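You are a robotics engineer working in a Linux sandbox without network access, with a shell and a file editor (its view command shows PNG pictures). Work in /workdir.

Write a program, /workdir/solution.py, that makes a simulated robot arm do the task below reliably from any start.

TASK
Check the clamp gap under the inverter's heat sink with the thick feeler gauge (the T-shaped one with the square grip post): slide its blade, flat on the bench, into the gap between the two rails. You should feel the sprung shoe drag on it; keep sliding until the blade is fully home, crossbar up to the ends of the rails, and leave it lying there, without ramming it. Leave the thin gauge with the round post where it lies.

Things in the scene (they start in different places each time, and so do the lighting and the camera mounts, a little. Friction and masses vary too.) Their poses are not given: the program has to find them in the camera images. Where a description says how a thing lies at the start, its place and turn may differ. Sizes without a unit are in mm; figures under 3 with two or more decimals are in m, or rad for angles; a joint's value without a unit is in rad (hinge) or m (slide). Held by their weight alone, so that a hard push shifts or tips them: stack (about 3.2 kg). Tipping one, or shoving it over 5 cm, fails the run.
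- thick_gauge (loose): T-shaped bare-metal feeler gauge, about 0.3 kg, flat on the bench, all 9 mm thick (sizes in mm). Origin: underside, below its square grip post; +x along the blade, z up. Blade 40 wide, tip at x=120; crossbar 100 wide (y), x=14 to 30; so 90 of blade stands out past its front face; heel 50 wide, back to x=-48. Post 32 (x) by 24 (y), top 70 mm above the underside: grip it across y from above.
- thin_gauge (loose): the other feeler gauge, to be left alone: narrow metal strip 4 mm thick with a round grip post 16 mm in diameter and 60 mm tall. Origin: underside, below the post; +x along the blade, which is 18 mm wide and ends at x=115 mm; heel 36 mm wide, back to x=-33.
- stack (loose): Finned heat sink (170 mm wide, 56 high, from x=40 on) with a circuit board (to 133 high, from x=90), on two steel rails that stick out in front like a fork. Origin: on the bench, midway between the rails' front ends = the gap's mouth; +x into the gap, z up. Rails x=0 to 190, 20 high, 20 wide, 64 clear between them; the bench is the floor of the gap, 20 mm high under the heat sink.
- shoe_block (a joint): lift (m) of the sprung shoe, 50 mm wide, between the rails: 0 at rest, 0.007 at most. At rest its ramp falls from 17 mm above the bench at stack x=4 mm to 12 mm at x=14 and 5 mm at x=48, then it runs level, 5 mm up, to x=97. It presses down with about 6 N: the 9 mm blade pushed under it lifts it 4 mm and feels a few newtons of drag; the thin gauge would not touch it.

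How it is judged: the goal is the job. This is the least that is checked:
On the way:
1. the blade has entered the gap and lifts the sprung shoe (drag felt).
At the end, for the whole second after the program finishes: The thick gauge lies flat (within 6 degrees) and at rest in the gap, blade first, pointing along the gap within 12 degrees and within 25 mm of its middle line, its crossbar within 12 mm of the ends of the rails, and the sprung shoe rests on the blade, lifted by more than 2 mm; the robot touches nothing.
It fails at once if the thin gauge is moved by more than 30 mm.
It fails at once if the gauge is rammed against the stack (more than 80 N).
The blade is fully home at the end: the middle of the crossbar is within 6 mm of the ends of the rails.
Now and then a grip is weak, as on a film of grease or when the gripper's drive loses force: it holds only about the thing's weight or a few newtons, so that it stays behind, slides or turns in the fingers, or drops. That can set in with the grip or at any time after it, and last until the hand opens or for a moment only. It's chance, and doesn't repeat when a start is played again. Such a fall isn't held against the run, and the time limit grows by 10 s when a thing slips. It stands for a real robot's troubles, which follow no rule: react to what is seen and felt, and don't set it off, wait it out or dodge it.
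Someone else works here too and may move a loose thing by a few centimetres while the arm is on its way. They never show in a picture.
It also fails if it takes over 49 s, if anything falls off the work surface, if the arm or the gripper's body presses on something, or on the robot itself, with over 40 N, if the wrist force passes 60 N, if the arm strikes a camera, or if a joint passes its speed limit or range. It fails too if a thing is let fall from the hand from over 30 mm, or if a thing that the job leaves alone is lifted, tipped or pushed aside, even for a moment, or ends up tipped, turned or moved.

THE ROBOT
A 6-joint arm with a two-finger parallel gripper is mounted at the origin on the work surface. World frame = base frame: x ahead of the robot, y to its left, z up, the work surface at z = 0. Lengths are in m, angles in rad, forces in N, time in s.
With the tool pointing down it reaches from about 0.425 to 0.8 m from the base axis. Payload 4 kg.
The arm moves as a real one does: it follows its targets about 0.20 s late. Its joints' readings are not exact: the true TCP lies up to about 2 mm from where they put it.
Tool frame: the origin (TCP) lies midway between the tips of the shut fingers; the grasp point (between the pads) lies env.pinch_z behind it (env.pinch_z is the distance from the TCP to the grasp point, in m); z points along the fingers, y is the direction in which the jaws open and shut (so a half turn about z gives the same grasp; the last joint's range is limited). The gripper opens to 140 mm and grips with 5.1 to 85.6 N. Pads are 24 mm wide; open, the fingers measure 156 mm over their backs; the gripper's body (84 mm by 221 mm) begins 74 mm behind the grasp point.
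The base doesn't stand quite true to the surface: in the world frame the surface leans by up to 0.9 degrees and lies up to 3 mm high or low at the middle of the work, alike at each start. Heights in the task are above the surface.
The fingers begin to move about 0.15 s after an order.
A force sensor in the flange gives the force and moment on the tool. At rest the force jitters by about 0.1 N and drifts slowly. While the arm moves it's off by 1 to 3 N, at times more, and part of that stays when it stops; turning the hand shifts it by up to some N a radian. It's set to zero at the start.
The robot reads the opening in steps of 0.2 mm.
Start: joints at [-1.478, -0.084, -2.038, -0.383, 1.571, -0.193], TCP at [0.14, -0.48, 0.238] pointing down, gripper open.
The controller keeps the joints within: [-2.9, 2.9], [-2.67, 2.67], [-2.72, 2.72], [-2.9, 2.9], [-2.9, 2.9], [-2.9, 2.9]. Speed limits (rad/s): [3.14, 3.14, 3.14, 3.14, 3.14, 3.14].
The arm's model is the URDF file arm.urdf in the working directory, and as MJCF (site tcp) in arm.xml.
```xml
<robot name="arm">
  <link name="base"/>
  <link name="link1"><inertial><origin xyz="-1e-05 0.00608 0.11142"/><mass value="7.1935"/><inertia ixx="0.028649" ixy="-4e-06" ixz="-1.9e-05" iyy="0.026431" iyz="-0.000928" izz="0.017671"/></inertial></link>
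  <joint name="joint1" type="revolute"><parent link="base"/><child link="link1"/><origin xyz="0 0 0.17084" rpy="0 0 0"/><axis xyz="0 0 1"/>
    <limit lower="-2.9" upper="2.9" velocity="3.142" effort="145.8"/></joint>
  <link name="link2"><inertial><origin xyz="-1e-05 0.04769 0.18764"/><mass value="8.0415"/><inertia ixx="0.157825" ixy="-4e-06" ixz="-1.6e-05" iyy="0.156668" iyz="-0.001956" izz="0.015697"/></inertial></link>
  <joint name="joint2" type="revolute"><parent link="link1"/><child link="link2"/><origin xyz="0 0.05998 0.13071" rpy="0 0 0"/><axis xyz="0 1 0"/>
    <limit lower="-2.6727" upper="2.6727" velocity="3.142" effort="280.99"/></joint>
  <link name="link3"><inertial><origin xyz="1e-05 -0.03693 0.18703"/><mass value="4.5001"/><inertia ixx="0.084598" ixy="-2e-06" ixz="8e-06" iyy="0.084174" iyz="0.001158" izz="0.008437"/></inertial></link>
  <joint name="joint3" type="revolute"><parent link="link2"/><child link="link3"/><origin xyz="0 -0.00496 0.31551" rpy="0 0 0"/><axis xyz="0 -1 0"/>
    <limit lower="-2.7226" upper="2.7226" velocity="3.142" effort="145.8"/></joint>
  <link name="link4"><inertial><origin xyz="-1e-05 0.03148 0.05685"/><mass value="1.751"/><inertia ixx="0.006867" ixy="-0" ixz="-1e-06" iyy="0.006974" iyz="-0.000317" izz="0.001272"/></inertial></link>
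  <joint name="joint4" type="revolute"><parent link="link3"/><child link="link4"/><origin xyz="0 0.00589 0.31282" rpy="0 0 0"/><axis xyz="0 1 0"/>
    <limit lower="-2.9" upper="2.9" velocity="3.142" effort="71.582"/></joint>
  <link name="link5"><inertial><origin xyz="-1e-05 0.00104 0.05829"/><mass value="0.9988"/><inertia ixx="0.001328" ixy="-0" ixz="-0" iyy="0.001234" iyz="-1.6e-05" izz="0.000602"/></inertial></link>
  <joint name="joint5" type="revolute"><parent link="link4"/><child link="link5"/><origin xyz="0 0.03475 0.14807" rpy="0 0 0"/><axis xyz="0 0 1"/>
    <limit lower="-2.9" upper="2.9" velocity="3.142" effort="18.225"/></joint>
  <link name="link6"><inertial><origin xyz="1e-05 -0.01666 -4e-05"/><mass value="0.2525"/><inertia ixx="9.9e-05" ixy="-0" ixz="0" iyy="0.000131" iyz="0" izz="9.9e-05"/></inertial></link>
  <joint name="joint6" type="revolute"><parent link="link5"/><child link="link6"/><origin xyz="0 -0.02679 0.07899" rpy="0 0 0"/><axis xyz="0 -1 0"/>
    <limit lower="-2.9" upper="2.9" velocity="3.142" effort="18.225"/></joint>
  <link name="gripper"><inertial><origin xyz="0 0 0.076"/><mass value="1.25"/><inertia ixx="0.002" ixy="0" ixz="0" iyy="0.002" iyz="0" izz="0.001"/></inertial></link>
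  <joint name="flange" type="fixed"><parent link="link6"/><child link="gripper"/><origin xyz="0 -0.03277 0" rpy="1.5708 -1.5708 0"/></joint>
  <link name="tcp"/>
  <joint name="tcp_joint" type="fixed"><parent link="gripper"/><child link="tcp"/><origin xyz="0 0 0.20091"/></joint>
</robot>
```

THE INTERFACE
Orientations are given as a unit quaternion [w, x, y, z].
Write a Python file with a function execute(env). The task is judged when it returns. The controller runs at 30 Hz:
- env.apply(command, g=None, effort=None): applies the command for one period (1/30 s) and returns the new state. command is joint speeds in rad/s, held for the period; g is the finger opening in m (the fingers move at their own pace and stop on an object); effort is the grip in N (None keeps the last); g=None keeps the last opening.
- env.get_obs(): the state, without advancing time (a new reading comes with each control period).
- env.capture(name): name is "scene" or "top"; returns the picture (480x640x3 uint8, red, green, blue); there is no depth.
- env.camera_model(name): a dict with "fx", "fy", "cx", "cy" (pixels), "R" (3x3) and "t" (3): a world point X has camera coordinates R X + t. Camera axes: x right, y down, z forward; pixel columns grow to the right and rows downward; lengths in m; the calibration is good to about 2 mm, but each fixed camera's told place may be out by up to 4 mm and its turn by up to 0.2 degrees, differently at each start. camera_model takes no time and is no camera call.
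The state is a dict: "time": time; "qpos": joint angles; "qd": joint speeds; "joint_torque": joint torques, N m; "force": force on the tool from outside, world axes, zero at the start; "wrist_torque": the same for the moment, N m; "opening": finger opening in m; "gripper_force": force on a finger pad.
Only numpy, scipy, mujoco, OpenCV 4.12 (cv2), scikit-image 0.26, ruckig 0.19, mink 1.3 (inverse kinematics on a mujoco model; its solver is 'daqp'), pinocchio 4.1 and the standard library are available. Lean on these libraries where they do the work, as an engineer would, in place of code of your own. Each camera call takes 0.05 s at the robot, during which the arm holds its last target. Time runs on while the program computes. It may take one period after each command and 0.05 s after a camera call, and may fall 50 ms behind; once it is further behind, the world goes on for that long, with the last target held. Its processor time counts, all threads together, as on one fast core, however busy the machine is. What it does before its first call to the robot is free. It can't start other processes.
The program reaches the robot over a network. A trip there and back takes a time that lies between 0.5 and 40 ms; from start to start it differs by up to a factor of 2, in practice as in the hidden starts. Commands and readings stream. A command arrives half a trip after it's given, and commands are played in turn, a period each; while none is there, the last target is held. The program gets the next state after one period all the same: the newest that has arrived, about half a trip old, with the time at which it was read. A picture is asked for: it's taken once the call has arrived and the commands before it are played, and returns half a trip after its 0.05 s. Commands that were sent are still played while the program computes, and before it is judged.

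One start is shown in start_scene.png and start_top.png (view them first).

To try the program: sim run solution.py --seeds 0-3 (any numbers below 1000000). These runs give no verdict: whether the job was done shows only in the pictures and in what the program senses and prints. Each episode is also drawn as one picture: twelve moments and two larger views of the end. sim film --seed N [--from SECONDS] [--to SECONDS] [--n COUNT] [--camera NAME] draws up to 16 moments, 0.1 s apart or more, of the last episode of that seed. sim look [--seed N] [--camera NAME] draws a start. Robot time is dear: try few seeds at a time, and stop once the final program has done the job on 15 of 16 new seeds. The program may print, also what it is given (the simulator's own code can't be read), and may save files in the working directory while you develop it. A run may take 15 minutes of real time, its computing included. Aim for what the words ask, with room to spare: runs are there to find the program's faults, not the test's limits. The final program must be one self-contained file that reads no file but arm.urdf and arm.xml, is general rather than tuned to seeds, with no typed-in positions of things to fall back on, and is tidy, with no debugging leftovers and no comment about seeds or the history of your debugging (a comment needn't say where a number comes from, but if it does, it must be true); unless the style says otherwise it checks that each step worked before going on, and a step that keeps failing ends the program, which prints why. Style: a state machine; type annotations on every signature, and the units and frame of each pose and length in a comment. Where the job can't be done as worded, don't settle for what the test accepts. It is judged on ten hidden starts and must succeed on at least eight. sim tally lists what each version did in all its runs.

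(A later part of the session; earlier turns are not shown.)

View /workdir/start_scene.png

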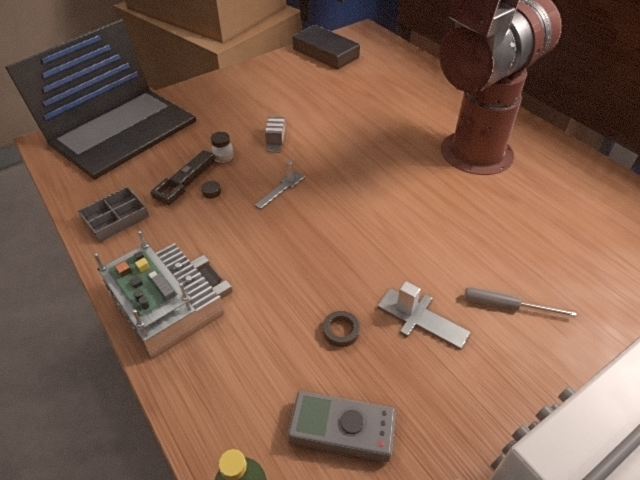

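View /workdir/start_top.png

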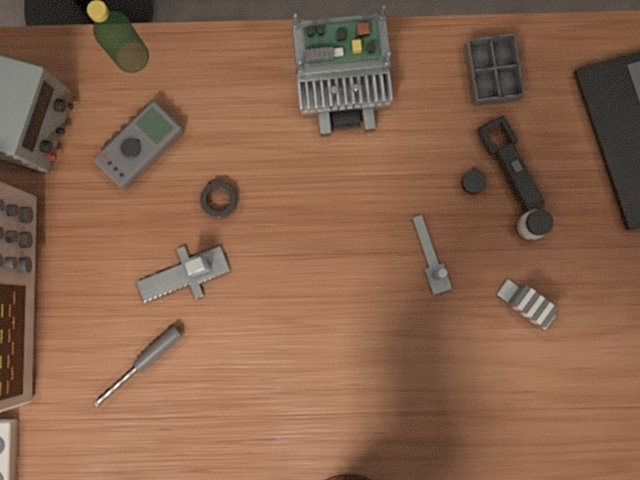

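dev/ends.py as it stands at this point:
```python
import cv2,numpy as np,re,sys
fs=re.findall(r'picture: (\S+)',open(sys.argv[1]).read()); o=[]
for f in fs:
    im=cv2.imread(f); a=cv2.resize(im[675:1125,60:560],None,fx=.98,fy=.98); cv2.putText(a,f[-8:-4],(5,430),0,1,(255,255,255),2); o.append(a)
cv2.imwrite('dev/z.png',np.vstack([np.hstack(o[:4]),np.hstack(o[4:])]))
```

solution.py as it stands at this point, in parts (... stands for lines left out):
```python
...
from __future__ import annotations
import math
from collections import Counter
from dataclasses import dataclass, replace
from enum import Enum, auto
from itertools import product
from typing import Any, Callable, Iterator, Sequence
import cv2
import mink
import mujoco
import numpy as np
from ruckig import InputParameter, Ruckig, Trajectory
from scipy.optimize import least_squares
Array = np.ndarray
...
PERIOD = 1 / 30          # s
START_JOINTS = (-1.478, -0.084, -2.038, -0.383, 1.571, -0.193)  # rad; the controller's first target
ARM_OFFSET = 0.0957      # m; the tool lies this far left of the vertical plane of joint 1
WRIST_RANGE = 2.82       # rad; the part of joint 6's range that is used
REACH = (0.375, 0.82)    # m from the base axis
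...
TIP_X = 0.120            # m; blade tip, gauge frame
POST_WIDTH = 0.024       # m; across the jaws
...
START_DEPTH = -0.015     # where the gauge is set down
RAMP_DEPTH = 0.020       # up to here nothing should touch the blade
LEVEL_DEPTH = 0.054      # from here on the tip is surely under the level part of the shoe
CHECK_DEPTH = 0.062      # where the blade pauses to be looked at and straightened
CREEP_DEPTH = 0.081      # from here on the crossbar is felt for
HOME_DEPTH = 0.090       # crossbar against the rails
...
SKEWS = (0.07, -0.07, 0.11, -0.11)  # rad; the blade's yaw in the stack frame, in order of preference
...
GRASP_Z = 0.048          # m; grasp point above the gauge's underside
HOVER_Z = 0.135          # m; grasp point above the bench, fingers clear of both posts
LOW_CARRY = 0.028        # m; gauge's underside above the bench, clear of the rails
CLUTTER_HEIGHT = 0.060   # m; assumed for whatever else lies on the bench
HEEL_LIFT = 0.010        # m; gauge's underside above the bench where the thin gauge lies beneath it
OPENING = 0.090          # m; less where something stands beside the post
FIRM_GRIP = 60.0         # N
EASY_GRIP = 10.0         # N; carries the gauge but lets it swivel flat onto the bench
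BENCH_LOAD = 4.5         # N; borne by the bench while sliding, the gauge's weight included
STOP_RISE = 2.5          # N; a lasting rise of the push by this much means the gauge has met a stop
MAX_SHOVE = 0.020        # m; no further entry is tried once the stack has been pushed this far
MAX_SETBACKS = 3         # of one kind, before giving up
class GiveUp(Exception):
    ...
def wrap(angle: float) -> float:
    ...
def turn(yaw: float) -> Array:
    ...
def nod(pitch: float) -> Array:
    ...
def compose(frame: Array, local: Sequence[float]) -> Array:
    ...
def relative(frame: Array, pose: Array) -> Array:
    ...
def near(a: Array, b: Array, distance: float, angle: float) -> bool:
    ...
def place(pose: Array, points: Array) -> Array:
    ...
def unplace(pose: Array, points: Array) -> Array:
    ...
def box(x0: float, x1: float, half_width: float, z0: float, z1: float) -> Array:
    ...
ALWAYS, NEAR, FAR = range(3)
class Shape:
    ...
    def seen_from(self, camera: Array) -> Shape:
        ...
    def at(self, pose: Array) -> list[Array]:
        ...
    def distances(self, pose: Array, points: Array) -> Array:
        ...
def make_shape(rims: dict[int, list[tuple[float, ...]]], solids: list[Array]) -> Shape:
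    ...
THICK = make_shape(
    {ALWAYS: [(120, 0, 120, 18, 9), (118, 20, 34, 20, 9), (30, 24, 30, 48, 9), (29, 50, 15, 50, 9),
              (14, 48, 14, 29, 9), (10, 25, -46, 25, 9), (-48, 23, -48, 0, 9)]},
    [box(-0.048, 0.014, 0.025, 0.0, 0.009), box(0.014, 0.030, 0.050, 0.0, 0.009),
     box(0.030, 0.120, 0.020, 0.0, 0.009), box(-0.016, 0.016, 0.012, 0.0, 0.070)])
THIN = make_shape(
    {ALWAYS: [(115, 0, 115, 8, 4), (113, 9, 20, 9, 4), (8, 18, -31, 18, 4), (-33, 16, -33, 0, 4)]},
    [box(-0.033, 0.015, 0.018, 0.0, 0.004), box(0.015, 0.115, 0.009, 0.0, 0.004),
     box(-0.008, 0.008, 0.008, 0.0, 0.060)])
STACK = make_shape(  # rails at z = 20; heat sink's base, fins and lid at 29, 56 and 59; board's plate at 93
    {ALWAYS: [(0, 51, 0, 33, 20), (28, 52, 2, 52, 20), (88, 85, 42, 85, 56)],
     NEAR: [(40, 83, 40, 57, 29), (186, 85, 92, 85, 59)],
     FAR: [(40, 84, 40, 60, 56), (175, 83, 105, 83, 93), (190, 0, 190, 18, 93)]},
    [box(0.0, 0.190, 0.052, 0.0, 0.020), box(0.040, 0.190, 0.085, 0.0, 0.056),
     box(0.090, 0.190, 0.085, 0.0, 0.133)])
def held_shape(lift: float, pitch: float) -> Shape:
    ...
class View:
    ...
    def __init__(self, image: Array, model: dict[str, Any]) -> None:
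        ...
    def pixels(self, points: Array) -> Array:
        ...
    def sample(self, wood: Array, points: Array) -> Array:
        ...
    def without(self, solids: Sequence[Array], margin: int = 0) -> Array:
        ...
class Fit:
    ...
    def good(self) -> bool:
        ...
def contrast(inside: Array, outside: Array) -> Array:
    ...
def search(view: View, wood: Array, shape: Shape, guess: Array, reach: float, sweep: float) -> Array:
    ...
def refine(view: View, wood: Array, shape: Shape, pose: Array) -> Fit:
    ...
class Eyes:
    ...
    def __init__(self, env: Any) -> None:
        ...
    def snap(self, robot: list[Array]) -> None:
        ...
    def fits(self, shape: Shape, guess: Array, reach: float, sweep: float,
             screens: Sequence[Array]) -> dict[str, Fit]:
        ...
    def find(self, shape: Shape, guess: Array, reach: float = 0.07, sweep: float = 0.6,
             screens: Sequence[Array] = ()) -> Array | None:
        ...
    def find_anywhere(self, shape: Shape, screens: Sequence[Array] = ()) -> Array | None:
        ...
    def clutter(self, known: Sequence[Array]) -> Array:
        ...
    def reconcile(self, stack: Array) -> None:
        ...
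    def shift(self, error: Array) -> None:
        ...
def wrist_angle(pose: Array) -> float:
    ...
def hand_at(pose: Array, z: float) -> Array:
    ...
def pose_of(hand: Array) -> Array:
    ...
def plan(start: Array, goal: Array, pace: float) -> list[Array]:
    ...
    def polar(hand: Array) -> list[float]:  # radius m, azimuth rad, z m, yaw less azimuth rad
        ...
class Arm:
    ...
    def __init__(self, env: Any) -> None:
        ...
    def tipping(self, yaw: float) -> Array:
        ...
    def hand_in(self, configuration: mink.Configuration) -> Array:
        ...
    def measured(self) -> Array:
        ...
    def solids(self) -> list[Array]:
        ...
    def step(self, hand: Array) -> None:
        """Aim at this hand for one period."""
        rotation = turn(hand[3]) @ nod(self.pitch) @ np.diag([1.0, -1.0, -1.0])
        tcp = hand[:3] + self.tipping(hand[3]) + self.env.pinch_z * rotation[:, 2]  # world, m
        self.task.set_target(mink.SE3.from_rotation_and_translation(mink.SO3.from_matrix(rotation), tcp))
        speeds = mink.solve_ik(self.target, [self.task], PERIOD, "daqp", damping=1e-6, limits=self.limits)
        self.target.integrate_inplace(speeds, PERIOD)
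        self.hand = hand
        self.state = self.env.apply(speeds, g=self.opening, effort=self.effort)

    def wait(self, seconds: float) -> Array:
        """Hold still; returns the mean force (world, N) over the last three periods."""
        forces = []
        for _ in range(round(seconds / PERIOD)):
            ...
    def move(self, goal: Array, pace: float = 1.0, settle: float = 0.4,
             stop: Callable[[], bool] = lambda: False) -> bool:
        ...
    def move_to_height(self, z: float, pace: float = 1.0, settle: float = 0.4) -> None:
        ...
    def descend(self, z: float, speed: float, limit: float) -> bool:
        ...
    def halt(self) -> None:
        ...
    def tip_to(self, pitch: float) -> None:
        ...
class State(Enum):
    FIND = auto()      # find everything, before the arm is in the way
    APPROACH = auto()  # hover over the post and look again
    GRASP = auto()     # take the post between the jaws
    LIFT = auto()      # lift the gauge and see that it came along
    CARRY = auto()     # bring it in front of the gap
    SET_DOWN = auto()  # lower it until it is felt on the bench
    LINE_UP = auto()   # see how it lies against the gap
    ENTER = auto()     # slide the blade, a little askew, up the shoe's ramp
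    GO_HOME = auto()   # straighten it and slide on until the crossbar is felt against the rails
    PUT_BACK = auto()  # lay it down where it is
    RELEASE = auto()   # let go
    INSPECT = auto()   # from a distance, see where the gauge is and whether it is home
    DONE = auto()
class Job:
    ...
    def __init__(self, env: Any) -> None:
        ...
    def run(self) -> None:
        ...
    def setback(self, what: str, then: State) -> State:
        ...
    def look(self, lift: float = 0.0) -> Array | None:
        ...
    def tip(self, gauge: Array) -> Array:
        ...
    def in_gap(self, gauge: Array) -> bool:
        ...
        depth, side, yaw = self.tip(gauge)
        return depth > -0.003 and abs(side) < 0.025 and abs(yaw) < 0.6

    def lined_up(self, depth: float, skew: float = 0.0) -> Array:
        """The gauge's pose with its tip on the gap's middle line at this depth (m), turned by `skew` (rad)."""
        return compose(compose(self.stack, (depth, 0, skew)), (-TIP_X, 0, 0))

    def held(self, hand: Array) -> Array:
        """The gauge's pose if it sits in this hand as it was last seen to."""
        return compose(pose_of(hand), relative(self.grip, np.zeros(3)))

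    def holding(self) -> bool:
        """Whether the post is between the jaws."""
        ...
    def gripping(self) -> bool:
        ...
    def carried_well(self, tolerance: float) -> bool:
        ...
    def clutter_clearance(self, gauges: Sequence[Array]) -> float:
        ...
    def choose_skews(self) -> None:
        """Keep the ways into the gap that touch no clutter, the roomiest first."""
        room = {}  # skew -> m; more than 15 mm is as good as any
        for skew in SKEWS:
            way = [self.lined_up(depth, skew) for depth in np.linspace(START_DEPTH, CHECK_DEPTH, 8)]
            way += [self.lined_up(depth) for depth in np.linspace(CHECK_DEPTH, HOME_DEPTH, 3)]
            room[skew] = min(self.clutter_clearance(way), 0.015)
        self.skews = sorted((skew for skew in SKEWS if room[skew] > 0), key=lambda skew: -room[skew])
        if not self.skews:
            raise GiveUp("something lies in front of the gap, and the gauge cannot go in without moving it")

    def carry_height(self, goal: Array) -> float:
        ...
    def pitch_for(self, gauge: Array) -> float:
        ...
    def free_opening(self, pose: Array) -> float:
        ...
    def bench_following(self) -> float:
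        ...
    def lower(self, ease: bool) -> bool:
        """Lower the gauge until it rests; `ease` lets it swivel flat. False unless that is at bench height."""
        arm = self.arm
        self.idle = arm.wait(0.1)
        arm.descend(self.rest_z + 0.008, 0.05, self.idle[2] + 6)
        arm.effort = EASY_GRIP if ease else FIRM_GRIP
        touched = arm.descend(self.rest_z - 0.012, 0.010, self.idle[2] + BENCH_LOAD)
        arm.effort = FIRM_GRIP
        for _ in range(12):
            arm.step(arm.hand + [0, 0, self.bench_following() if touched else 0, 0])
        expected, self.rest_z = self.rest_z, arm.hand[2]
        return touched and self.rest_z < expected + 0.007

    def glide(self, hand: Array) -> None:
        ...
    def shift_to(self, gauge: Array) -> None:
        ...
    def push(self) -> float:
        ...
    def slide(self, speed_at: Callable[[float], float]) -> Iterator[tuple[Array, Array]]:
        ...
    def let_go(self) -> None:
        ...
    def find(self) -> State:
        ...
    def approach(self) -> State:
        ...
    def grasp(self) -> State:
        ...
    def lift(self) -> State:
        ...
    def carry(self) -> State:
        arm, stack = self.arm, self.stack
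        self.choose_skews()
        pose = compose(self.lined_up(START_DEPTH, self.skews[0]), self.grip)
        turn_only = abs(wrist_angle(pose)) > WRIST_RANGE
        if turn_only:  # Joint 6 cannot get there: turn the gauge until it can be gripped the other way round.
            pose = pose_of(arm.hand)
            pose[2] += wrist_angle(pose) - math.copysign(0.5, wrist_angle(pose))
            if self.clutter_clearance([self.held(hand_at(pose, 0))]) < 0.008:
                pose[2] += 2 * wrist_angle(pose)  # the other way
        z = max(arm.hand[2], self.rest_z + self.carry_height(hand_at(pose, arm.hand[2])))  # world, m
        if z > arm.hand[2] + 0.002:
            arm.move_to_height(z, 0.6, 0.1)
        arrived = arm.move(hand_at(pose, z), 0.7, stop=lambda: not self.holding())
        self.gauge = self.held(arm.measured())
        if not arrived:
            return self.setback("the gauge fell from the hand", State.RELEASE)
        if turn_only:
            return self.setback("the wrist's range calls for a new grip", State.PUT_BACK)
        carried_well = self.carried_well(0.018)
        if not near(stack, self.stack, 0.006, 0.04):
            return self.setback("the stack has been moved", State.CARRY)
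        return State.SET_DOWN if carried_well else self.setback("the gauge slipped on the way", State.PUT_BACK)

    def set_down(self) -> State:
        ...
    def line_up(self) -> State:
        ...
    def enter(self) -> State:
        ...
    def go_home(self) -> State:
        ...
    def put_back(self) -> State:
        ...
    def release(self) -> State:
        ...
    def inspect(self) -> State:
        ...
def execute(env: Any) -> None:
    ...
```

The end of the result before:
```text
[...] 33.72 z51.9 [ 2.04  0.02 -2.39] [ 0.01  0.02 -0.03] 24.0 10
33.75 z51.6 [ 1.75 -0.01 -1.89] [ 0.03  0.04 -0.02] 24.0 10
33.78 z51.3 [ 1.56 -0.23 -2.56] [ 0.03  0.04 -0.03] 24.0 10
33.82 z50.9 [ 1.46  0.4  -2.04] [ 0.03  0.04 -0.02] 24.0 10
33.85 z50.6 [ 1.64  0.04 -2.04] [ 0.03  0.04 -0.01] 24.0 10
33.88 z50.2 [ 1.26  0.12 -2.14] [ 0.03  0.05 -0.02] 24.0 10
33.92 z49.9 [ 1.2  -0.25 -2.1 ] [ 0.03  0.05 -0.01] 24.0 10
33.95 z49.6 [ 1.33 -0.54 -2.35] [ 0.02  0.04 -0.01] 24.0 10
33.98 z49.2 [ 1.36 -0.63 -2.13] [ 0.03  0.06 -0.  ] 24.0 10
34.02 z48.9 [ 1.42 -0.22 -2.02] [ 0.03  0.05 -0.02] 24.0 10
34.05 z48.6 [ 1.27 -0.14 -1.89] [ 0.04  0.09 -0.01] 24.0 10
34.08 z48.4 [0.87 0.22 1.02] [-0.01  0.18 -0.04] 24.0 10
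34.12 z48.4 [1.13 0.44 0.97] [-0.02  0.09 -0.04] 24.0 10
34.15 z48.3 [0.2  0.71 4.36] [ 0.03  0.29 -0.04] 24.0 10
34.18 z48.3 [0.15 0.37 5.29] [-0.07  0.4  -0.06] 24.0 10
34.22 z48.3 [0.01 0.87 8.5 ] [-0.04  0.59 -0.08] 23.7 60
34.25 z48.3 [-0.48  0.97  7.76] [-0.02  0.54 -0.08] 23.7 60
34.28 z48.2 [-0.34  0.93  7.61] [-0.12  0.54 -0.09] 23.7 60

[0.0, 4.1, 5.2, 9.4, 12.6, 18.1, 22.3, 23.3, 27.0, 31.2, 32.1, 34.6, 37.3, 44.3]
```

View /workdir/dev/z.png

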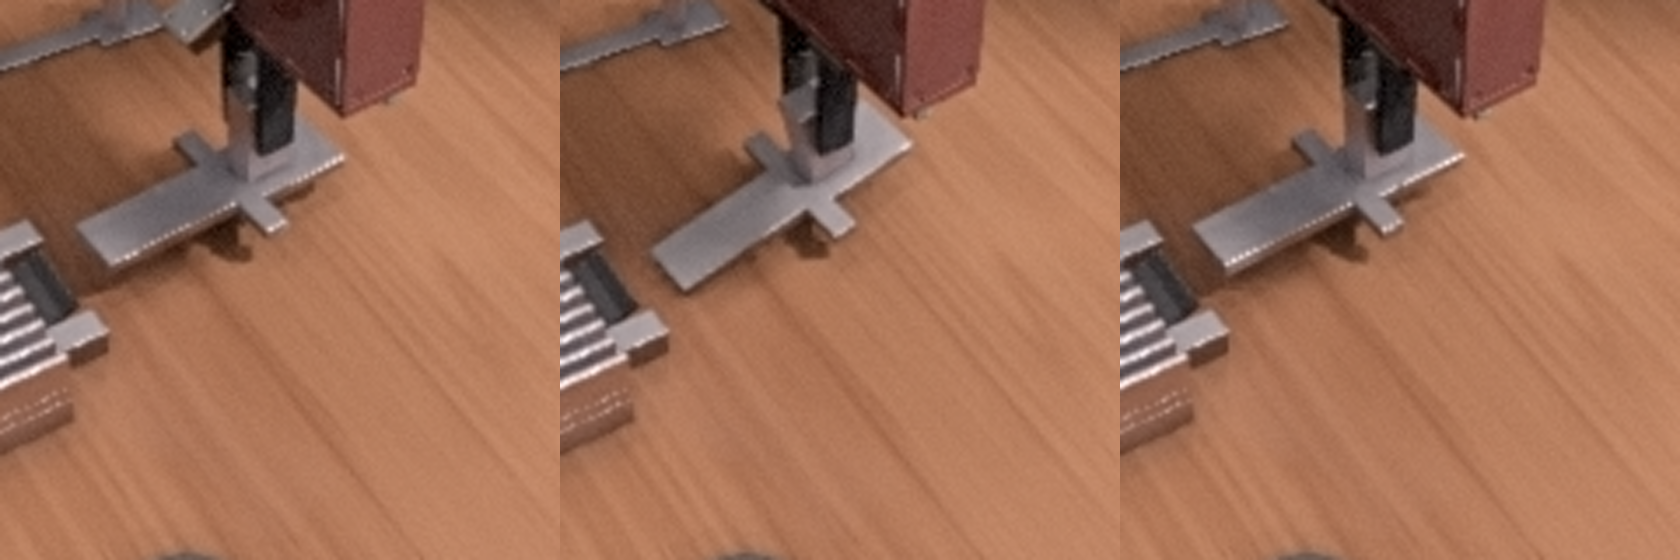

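```bash
cd /workdir; python - <<'E'
s=open('solution.py').read()
def rep(a,b):
    global s
    assert s.count(a)==1,(s.count(a),a); s=s.replace(a,b)
rep('''        turn_only = abs(wrist_angle(pose)) > WRIST_RANGE
        if turn_only:  # Joint 6 cannot get there: turn the gauge until it can be gripped the other way round.
''','''        turn_only = any(abs(wrist_angle(compose(gauge, self.grip))) > WRIST_RANGE
                        for skew in self.skews for gauge in self.way_in(skew))
        if turn_only:  # Joint 6 would run out: turn the gauge until it can be gripped the other way round.
''')
rep('''        room = {}  # skew -> m; more than 15 mm is as good as any
        for skew in SKEWS:
            way = [self.lined_up(depth, skew) for depth in np.linspace(START_DEPTH, CHECK_DEPTH, 8)]
            way += [self.lined_up(depth) for depth in np.linspace(CHECK_DEPTH, HOME_DEPTH, 3)]
            room[skew] = min(self.clutter_clearance(way), 0.015)
''','''        # In m; more than 15 mm is as good as any.
        room = {skew: min(self.clutter_clearance(self.way_in(skew)), 0.015) for skew in SKEWS}
''')
rep('''    def held(self''','''    def way_in(self, skew: float) -> list[Array]:
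        """The gauge's poses from where it is set down until it is home, entering with this skew (rad)."""
        return ([self.lined_up(depth, skew) for depth in np.linspace(START_DEPTH, CHECK_DEPTH, 8)]
                + [self.lined_up(depth) for depth in np.linspace(CHECK_DEPTH, HOME_DEPTH, 3)])

    def held(self''')
rep('''        self.state = self.env.apply(speeds, g=self.opening, effort=self.effort)
''','''        self.state = self.env.apply(speeds, g=self.opening, effort=self.effort)
        reached = self.hand_in(self.target)
        if np.linalg.norm(reached[:3] - hand[:3]) > 0.008:
            self.hand = reached
            raise GiveUp("a joint's limit keeps the hand from its path")
''')
rep("self.rest_z < expected + 0.007","self.rest_z < expected + 0.009")
open('solution.py','w').write(s)
E
sim run solution.py --seeds 2000; sim run solution.py --seeds 3000-3007 | tee dev/f1.txt; python dev/ends.py dev/f1.txt
```

View /workdir/dev/z.png

```text
seed 2000: ran (37.57 s, 2.59 s of it while the program computed)
  peaks (forces smoothed over 0.04 s; joint_speed as a share of its limit): {'wrist_N': 10.06, 'joint_speed': 0.7}; upsets: ['thick_gauge was moved 18 mm at 3.3 s']
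  printed:
    4.3 s: the gauge is not where it was
    11.2 s: the wrist's range calls for a new grip
    The gauge is home: seen 0.2 mm short of the rails, 0.9 mm off the middle line and turned 0.3 degrees. The shoe's drag was 3.5 N.
seed 2000 drawn, picture: /workdir/pics/film_49_2000.png
1 run
seed 3000: ran (24.49 s, 2.3 s of it while the program computed)
  peaks (forces smoothed over 0.04 s; joint_speed as a share of its limit): {'wrist_N': 9.51, 'joint_speed': 0.35}; upsets: ['thick_gauge was moved 17 mm at 2.6 s']
  printed:
    3.5 s: the gauge is not where it was
    The gauge is home: seen -0.8 mm short of the rails, 1.0 mm off the middle line and turned 0.2 degrees. The shoe's drag was 2.8 N.
seed 3001: ran (58.83 s, 3.31 s of it while the program computed)
  peaks (forces smoothed over 0.04 s; joint_speed as a share of its limit): {'wrist_N': 10.95, 'joint_speed': 0.7}
  printed:
    7.5 s: the gauge slipped as it was lifted
    10.6 s: the gauge is not where it was
    18.2 s: the wrist's range calls for a new grip
    25.0 s: the gauge is not where it was
    38.0 s: the grip failed while sliding
    48.0 s: the blade is not under the shoe
    The gauge is home: seen 0.2 mm short of the rails, -0.9 mm off the middle line and turned -0.3 degrees. The shoe's drag was 3.4 N.
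seed 3002: ran (36.61 s, 2.44 s of it while the program computed)
  peaks (forces smoothed over 0.04 s; joint_speed as a share of its limit): {'wrist_N': 8.51, 'joint_speed': 0.7}
  printed:
    9.3 s: the wrist's range calls for a new grip
    The gauge is home: seen 0.2 mm short of the rails, 1.0 mm off the middle line and turned 0.4 degrees. The shoe's drag was 2.9 N.
seed 3003: ran (32.7 s, 2.4 s of it while the program computed)
  peaks (forces smoothed over 0.04 s; joint_speed as a share of its limit): {'wrist_N': 10.5, 'joint_speed': 0.35}
  printed:
    8.5 s: the gauge slipped as it was lifted
    The gauge is home: seen 1.0 mm short of the rails, -1.5 mm off the middle line and turned -0.3 degrees. The shoe's drag was 3.9 N.
seed 3004: ran (37.03 s, 2.31 s of it while the program computed)
  peaks (forces smoothed over 0.04 s; joint_speed as a share of its limit): {'wrist_N': 7.65, 'joint_speed': 0.7}
  printed:
    9.8 s: the wrist's range calls for a new grip
    The gauge is home: seen -0.3 mm short of the rails, -1.0 mm off the middle line and turned 0.1 degrees. The shoe's drag was 3.5 N.
seed 3005: ran (26.46 s, 2.53 s of it while the program computed)
  peaks (forces smoothed over 0.04 s; joint_speed as a share of its limit): {'wrist_N': 8.78, 'joint_speed': 0.67}; upsets: ['thick_gauge was moved 35 mm at 2.9 s']
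  printed:
    3.7 s: the gauge is not where it was
    The gauge is home: seen 0.2 mm short of the rails, 1.1 mm off the middle line and turned 0.1 degrees. The shoe's drag was 4.0 N.
seed 3006: ran (26.61 s, 2.25 s of it while the program computed)
  peaks (forces smoothed over 0.04 s; joint_speed as a share of its limit): {'wrist_N': 10.96, 'joint_speed': 0.5}; upsets: ['thick_gauge was moved 27 mm at 3.4 s']
  printed:
    4.3 s: the gauge is not where it was
    The gauge is home: seen 0.6 mm short of the rails, -0.1 mm off the middle line and turned -0.3 degrees. The shoe's drag was 3.5 N.
seed 3007: ran (25.0 s, 2.21 s of it while the program computed)
  peaks (forces smoothed over 0.04 s; joint_speed as a share of its limit): {'wrist_N': 8.5, 'joint_speed': 0.35}; upsets: ['thick_gauge was moved 22 mm at 3.4 s']
  printed:
    4.2 s: the gauge is not where it was
    The gauge is home: seen 0.6 mm short of the rails, -0.1 mm off the middle line and turned -0.0 degrees. The shoe's drag was 3.3 N.
seed 3000 drawn, picture: /workdir/pics/film_57_3000.png
seed 3001 drawn, picture: /workdir/pics/film_57_3001.png
seed 3002 drawn, picture: /workdir/pics/film_57_3002.png
seed 3003 drawn, picture: /workdir/pics/film_57_3003.png
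seed 3004 drawn, picture: /workdir/pics/film_57_3004.png
seed 3005 drawn, picture: /workdir/pics/film_57_3005.png
seed 3006 drawn, picture: /workdir/pics/film_57_3006.png
seed 3007 drawn, picture: /workdir/pics/film_57_3007.png
8 run
```

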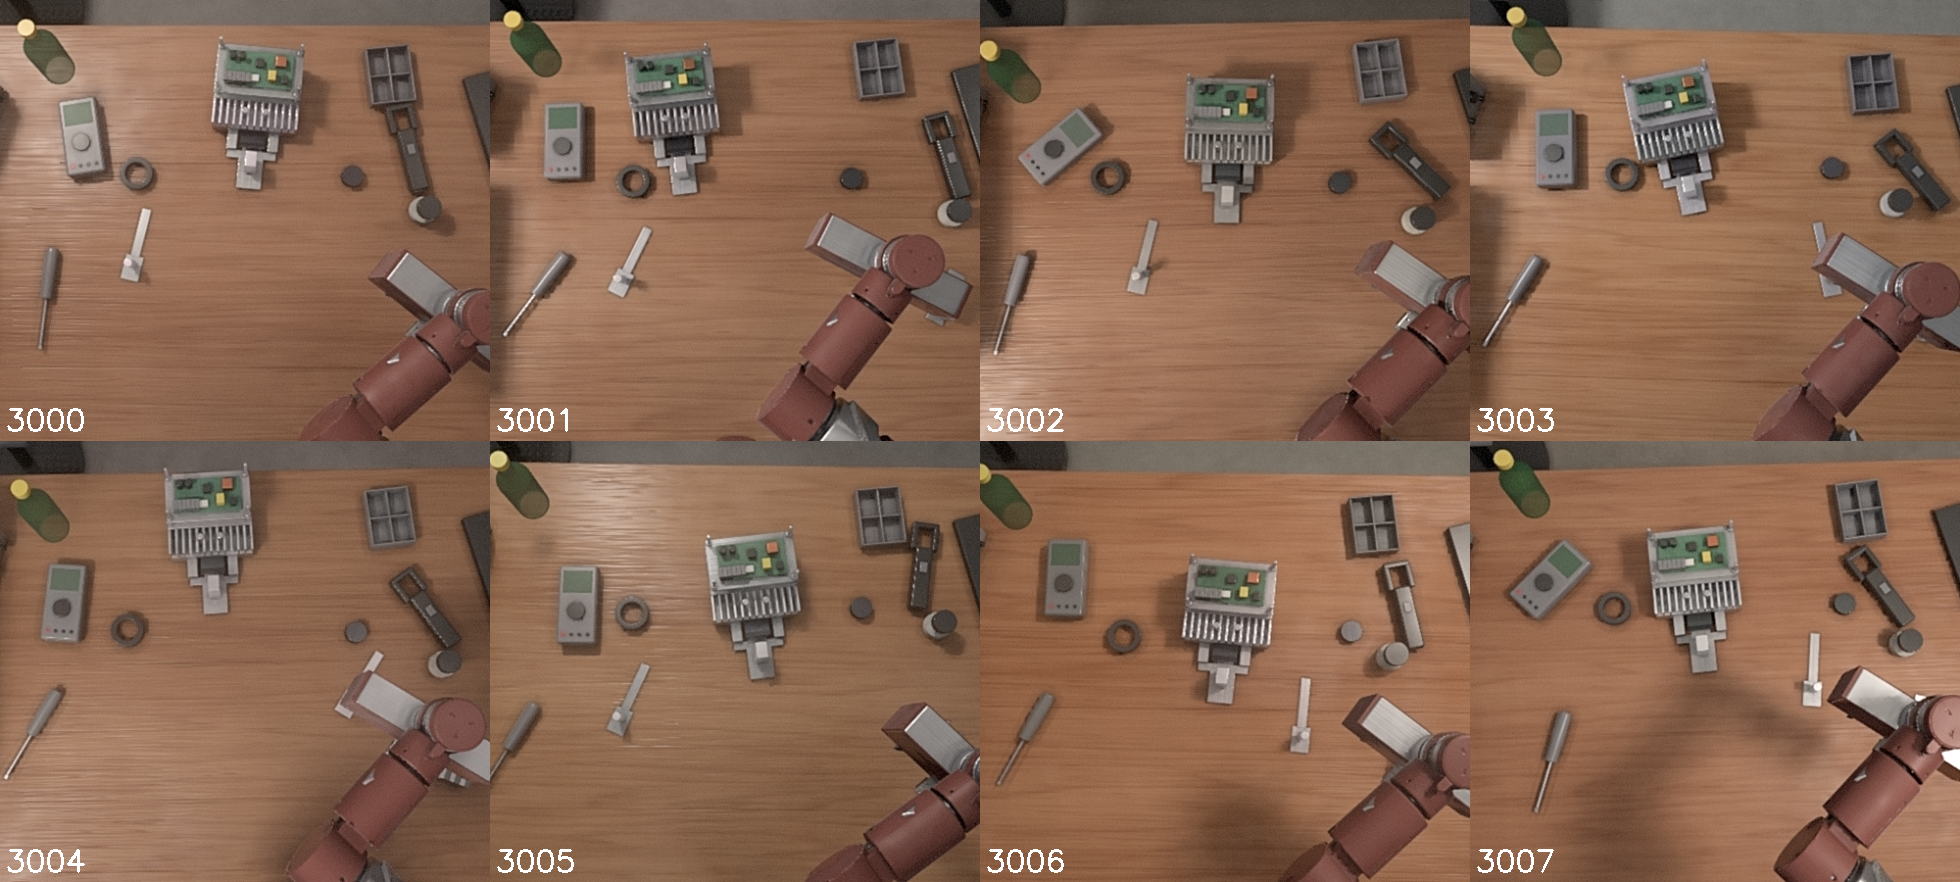

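```bash
cd /workdir; sim run solution.py --seeds 3008-3015 | tee dev/f2.txt; python dev/ends.py dev/f2.txt; sim tally
```

View /workdir/dev/z.png

```text
seed 3008: ran (25.46 s, 2.03 s of it while the program computed)
  peaks (forces smoothed over 0.04 s; joint_speed as a share of its limit): {'wrist_N': 12.91, 'joint_speed': 0.48}; upsets: ['thick_gauge was moved 26 mm at 2.4 s']
  printed:
    3.2 s: the gauge is not where it was
    The gauge is home: seen 0.6 mm short of the rails, -1.0 mm off the middle line and turned 0.1 degrees. The shoe's drag was 2.2 N.
seed 3009: ran (27.02 s, 2.33 s of it while the program computed)
  peaks (forces smoothed over 0.04 s; joint_speed as a share of its limit): {'wrist_N': 7.07, 'joint_speed': 0.35}; upsets: ['thick_gauge was moved 21 mm at 3.3 s']
  printed:
    4.3 s: the gauge is not where it was
    The gauge is home: seen -0.4 mm short of the rails, 2.1 mm off the middle line and turned -0.0 degrees. The shoe's drag was 3.0 N.
seed 3010: ran (25.5 s, 2.21 s of it while the program computed)
  peaks (forces smoothed over 0.04 s; joint_speed as a share of its limit): {'wrist_N': 8.04, 'joint_speed': 0.49}; upsets: ['thick_gauge was moved 18 mm at 3.0 s']
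  printed:
    4.0 s: the gauge is not where it was
    The gauge is home: seen -0.3 mm short of the rails, -0.4 mm off the middle line and turned -0.3 degrees. The shoe's drag was 2.7 N.
seed 3011: ran (25.62 s, 2.27 s of it while the program computed)
  peaks (forces smoothed over 0.04 s; joint_speed as a share of its limit): {'wrist_N': 9.44, 'joint_speed': 0.7}; upsets: ['thick_gauge was moved 27 mm at 2.4 s']
  printed:
    3.7 s: the gauge is not where it was
    The gauge is home: seen 1.3 mm short of the rails, 0.5 mm off the middle line and turned 0.3 degrees. The shoe's drag was 3.3 N.
seed 3012: ran (24.16 s, 2.17 s of it while the program computed)
  peaks (forces smoothed over 0.04 s; joint_speed as a share of its limit): {'wrist_N': 9.19, 'joint_speed': 0.49}
  printed:
    The gauge is home: seen 0.5 mm short of the rails, 0.8 mm off the middle line and turned 0.4 degrees. The shoe's drag was 3.2 N.
seed 3013: ran (24.81 s, 2.2 s of it while the program computed)
  peaks (forces smoothed over 0.04 s; joint_speed as a share of its limit): {'wrist_N': 19.13, 'joint_speed': 0.34}
  printed:
    The gauge is home: seen 1.8 mm short of the rails, -0.3 mm off the middle line and turned 0.7 degrees. The shoe's drag was 4.0 N.
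seed 3014: ran (25.58 s, 2.3 s of it while the program computed)
  peaks (forces smoothed over 0.04 s; joint_speed as a share of its limit): {'wrist_N': 7.36, 'joint_speed': 0.69}; upsets: ['thick_gauge was moved 22 mm at 2.3 s']
  printed:
    3.5 s: the gauge is not where it was
    The gauge is home: seen -0.0 mm short of the rails, -0.3 mm off the middle line and turned 0.3 degrees. The shoe's drag was 2.9 N.
seed 3015: ran (34.82 s, 2.45 s of it while the program computed)
  peaks (forces smoothed over 0.04 s; joint_speed as a share of its limit): {'wrist_N': 8.24, 'joint_speed': 0.7}; upsets: ['thick_gauge was moved 17 mm at 2.5 s']
  printed:
    3.5 s: the gauge is not where it was
    8.8 s: the gauge slipped as it was lifted
    The gauge is home: seen 0.2 mm short of the rails, 1.8 mm off the middle line and turned 0.6 degrees. The shoe's drag was 2.7 N.
seed 3008 drawn, picture: /workdir/pics/film_65_3008.png
seed 3009 drawn, picture: /workdir/pics/film_65_3009.png
seed 3010 drawn, picture: /workdir/pics/film_65_3010.png
seed 3011 drawn, picture: /workdir/pics/film_65_3011.png
seed 3012 drawn, picture: /workdir/pics/film_65_3012.png
seed 3013 drawn, picture: /workdir/pics/film_65_3013.png
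seed 3014 drawn, picture: /workdir/pics/film_65_3014.png
seed 3015 drawn, picture: /workdir/pics/film_65_3015.png
8 run
versions 1-5: 17 runs
version 6, dev/run.py: 8 runs, on seeds 0-3,6-7,11,49; peak wrist force 21 N, highest fall 0 mm, largest shift of a thing to be left alone 56 mm
version 7, dev/run.py: 3 runs, on seeds 11,13,67; peak wrist force 10 N, highest fall 0 mm, largest shift of a thing to be left alone 1 mm
version 8, dev/run.py: 1 runs, on seeds 2; peak wrist force 10 N, highest fall 45 mm, largest shift of a thing to be left alone 0 mm
version 9, dev/run.py: 1 runs, on seeds 5; peak wrist force 9 N, highest fall 0 mm, largest shift of a thing to be left alone 0 mm
version 10, dev/run.py: 1 runs, on seeds 8; peak wrist force 7 N, highest fall 0 mm, largest shift of a thing to be left alone 0 mm
version 11, dev/run.py: 1 runs, on seeds 8; peak wrist force 7 N, highest fall 0 mm, largest shift of a thing to be left alone 0 mm
version 12, solution.py: 4 runs, on seeds 1000-1003; peak wrist force 17 N, highest fall 0 mm, largest shift of a thing to be left alone 2 mm
version 13, dev/run.py: 1 runs, on seeds 1000; peak wrist force 16 N, highest fall 0 mm, largest shift of a thing to be left alone 2 mm
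version 14, dev/run.py: 2 runs, on seeds 11,1000; peak wrist force 12 N, highest fall 0 mm, largest shift of a thing to be left alone 1 mm
version 15, solution.py: 8 runs, on seeds 2000-2007; peak wrist force 13 N, highest fall 0 mm, largest shift of a thing to be left alone 0 mm
version 16, dev/run.py: 1 runs, on seeds 2000; peak wrist force 10 N, highest fall 0 mm, largest shift of a thing to be left alone 0 mm
version 17, solution.py as it stands: 17 runs, on seeds 2000,3000-3015; peak wrist force 19 N, highest fall 0 mm, largest shift of a thing to be left alone 4 mm
```

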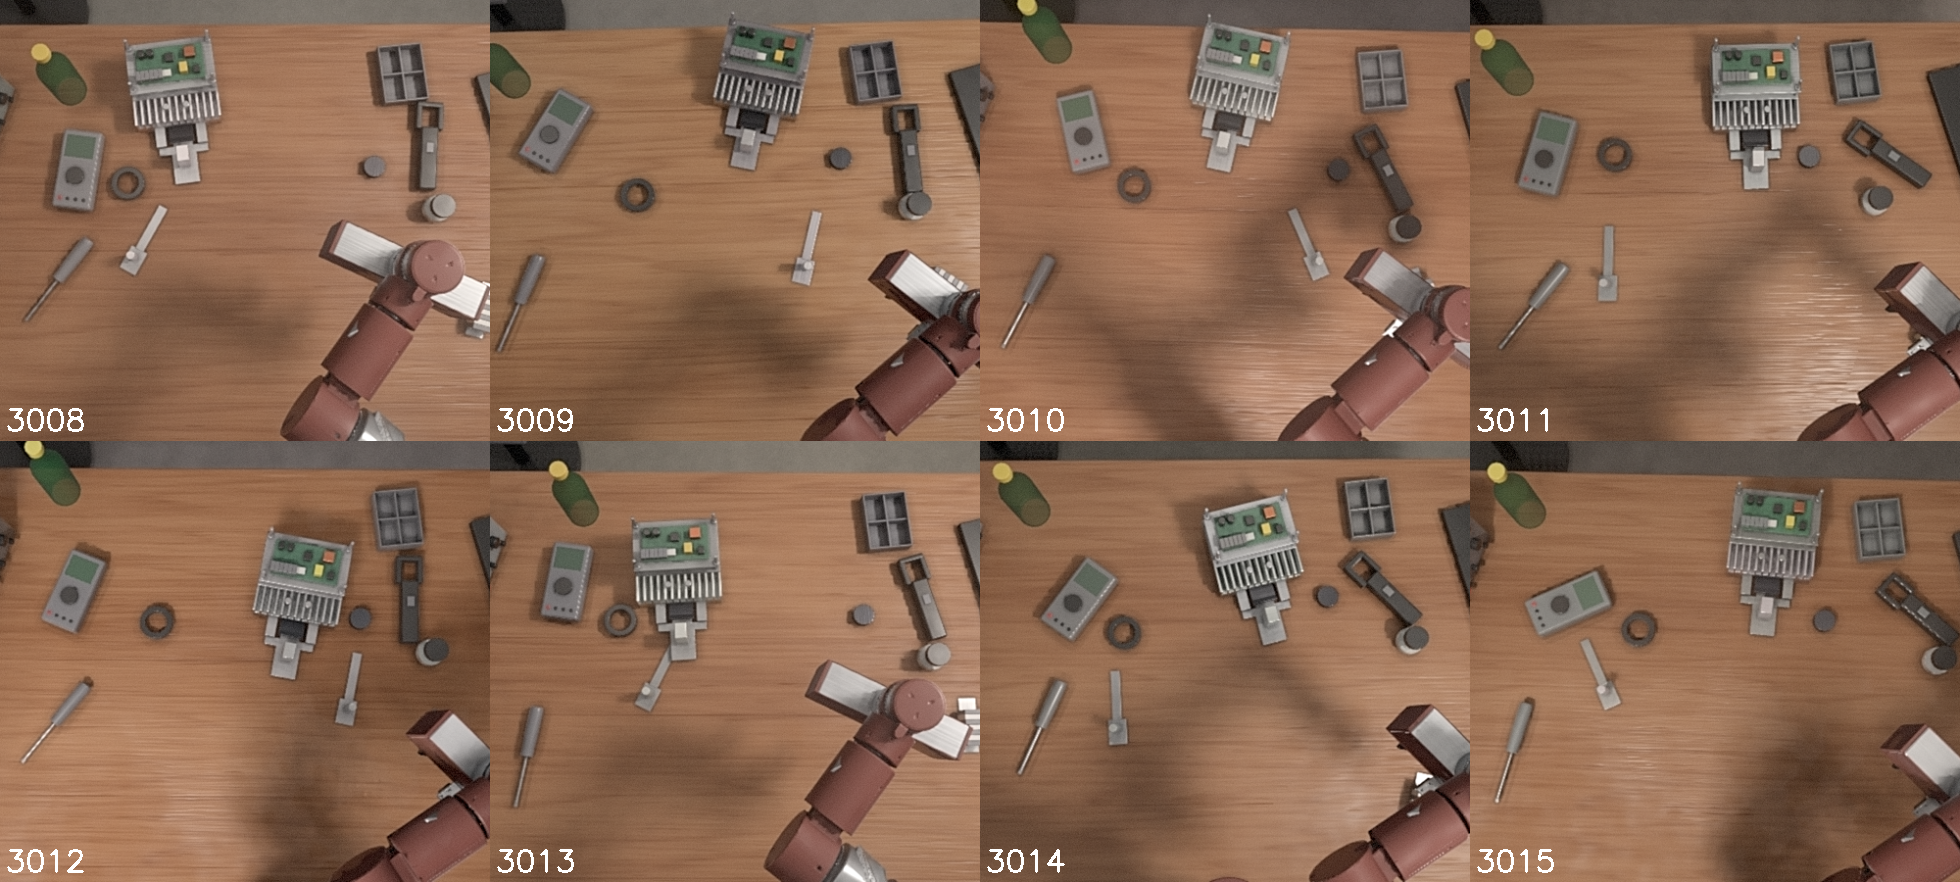

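```bash
cd /workdir; p=$(sim look --seed 3013 --camera top | awk '{print $2}'); python - <<E
import cv2,numpy as np
a=cv2.imread('$p'); b=cv2.resize(cv2.imread('pics/film_65_3013.png')[675:1125,:600],(640,480),interpolation=cv2.INTER_CUBIC)
c=lambda i:cv2.resize(i[150:310,180:330],None,fx=4,fy=4,interpolation=cv2.INTER_CUBIC)
g=lambda i:cv2.cvtColor(c(i),cv2.COLOR_BGR2HSV)[...,1]
cv2.imwrite('dev/z.png',np.hstack([c(a),c(b),255-np.dstack([g(a),g(a),g(b)])]))
E
```

View /workdir/dev/z.png

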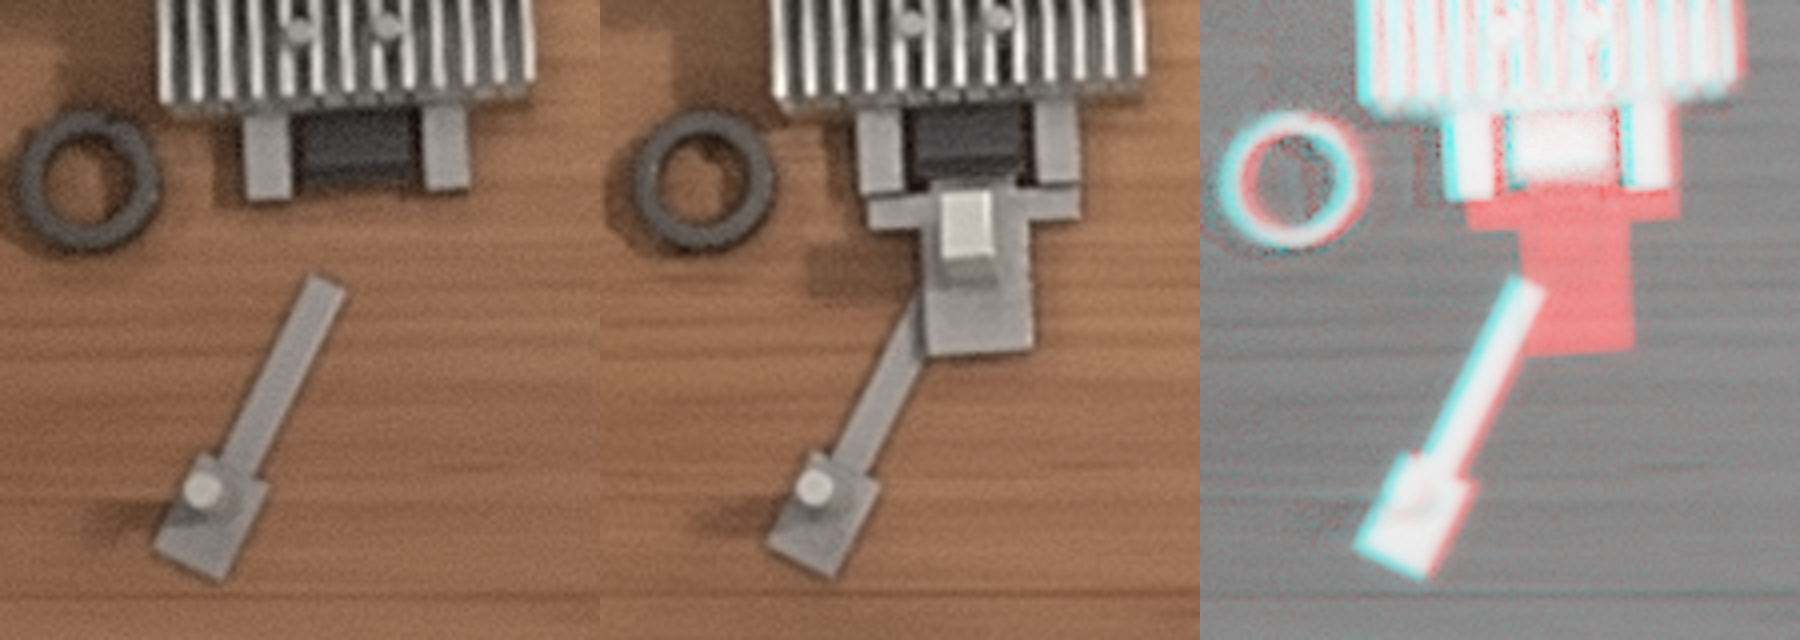

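```bash
cd /workdir; for s in 2000 $(seq 3000 3015); do p=$(sim look --seed $s --camera top | awk '{print $2}'); mv $p dev/looks/e_$s.png; done; python - <<'E'
import cv2,numpy as np,glob
for s in [2000]+list(range(3000,3016)):
    a=cv2.imread(f'dev/looks/e_{s}.png'); f=sorted(glob.glob(f'pics/film_*_{s}.png'))[-1]
    b=cv2.resize(cv2.imread(f)[675:1125,:600],(640,480),interpolation=cv2.INTER_CUBIC)
    def w(i):
        r=np.log(cv2.GaussianBlur(i.astype('f'),(0,0),1)+6); return r[...,2]-.7*r[...,1]-.3*r[...,0]
    A,B=w(a),w(b); m=cv2.morphologyEx((A<.4*np.median(A)).astype('uint8'),cv2.MORPH_OPEN,np.ones((3,3)))
    n,l,st,c=cv2.connectedComponentsWithStats(m); out=[]
    for (x,y,W,H,ar),cc in zip(st[1:],c[1:]):
        if 200<ar<5000 and x>60 and x+W<600 and y>50 and y+H<440:
            T=A[y-4:y+H+4,x-4:x+W+4]; R=cv2.matchTemplate(cv2.resize(B[y-12:y+H+12,x-12:x+W+12],None,fx=4,fy=4),cv2.resize(T,None,fx=4,fy=4),cv2.TM_CCOEFF_NORMED)
            _,v,_,p=cv2.minMaxLoc(R)
            if v>.75: out.append([*cc,p[0]/4-8,p[1]/4-8,v,ar])
    o=np.array(out); d=(o[:,2:4]-np.median(o[:,2:4],0))*1.85; k=np.argmax(np.hypot(*d.T))
    print(s,len(o),'max rel shift mm',d[k].round(1),'at',o[k,:2].round(),'area',o[k,5],'ncc %.2f'%o[k,4])
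E
```

```text
2000 6 max rel shift mm [-3.2 -0.2] at [537. 204.] area 2082.0 ncc 1.00
3000 7 max rel shift mm [ 5.1 -1.4] at [112. 297.] area 514.0 ncc 1.00
3001 6 max rel shift mm [-4.4  1.8] at [564. 192.] area 2257.0 ncc 0.94
3002 7 max rel shift mm [-4.6 -0.9] at [539. 239.] area 658.0 ncc 1.00
3003 7 max rel shift mm [ 5.6 -2.3] at [111. 316.] area 903.0 ncc 0.99
3004 6 max rel shift mm [3.5 2.5] at [99. 73.] area 1050.0 ncc 1.00
3005 7 max rel shift mm [ 5.6 -1.8] at [ 93. 311.] area 509.0 ncc 1.00
3006 8 max rel shift mm [ 5.3 -1.2] at [121. 301.] area 565.0 ncc 1.00
3007 6 max rel shift mm [ 4.9 -1.6] at [155. 323.] area 691.0 ncc 1.00
3008 7 max rel shift mm [-4.2 -0.5] at [541. 225.] area 709.0 ncc 0.99
3009 5 max rel shift mm [ 4.6 -1.8] at [102. 305.] area 658.0 ncc 1.00
3010 7 max rel shift mm [ 4.2 -1.4] at [123. 305.] area 610.0 ncc 1.00
3011 6 max rel shift mm [-3.5  0.2] at [531. 176.] area 975.0 ncc 1.00
3012 6 max rel shift mm [4.6 0.9] at [140. 162.] area 3321.0 ncc 1.00
3013 8 max rel shift mm [ 5.8 -1.8] at [105. 317.] area 667.0 ncc 1.00
3014 6 max rel shift mm [-3.5  0. ] at [513. 171.] area 998.0 ncc 0.99
3015 7 max rel shift mm [ 5.6 -1.4] at [113. 313.] area 672.0 ncc 1.00
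```

```bash
cd /workdir; python - <<'E'
import cv2,numpy as np,glob
S={}
for s in [2000]+list(range(3000,3016)):
    a=cv2.imread(f'dev/looks/e_{s}.png'); f=sorted(glob.glob(f'pics/film_*_{s}.png'))[-1]
    b=cv2.resize(cv2.imread(f)[675:1125,:600],(640,480),interpolation=cv2.INTER_CUBIC)
    def w(i):
        r=np.log(cv2.GaussianBlur(i.astype('f'),(0,0),1)+6); return r[...,2]-.7*r[...,1]-.3*r[...,0]
    A,B=w(a),w(b); m=cv2.morphologyEx((A<.4*np.median(A)).astype('uint8'),cv2.MORPH_OPEN,np.ones((3,3)))
    n,l,st,c=cv2.connectedComponentsWithStats(m); out=[]
    for (x,y,W,H,ar),cc in zip(st[1:],c[1:]):
        if 200<ar<5000 and x>60 and x+W<600 and y>50 and y+H<440:
            T=A[y-4:y+H+4,x-4:x+W+4]; R=cv2.matchTemplate(cv2.resize(B[y-12:y+H+12,x-12:x+W+12],None,fx=4,fy=4),cv2.resize(T,None,fx=4,fy=4),cv2.TM_CCOEFF_NORMED)
            _,v,_,p=cv2.minMaxLoc(R)
            if v>.7: out.append([*cc,p[0]/4-8,p[1]/4-8,v,ar,s])
    S[s]=out
o=np.vstack(list(S.values())); X=np.c_[o[:,:2],np.ones(len(o))]; r=(o[:,2:4]-X@np.linalg.lstsq(X,o[:,2:4],rcond=None)[0])*1.85
for k in np.argsort(-np.hypot(*r.T))[:6]: print(int(o[k,6]),r[k].round(1),'at',o[k,:2].round(),'area',o[k,5],'ncc %.2f'%o[k,4])
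E
python -m py_compile solution.py; rm -rf __pycache__; grep -n -i "seed\|debug\|/workdir" solution.py
```

```text
3001 [-3.6 -4.9] at [562. 326.] area 1471.0 ncc 0.71
3001 [1.  1.7] at [564. 192.] area 2257.0 ncc 0.94
3013 [-0.7  1.2] at [241. 261.] area 922.0 ncc 0.92
3013 [ 0.7 -0.4] at [546. 234.] area 715.0 ncc 0.99
3002 [0.6 0.5] at [540. 181.] area 1224.0 ncc 0.99
3015 [ 0.7 -0.3] at [573. 238.] area 691.0 ncc 0.99
```

```bash
cd /workdir; sim film --seed 3001 --from 5 --to 33 --n 16
```

View /workdir/dev/looks/e_3001.png

```text
picture: /workdir/pics/part_2_3001.png
```

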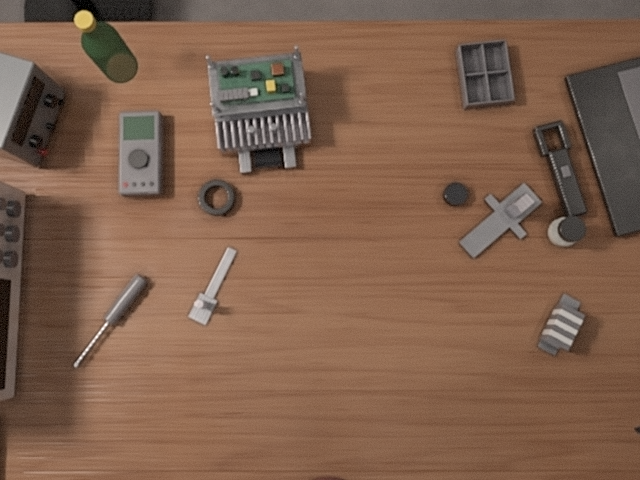

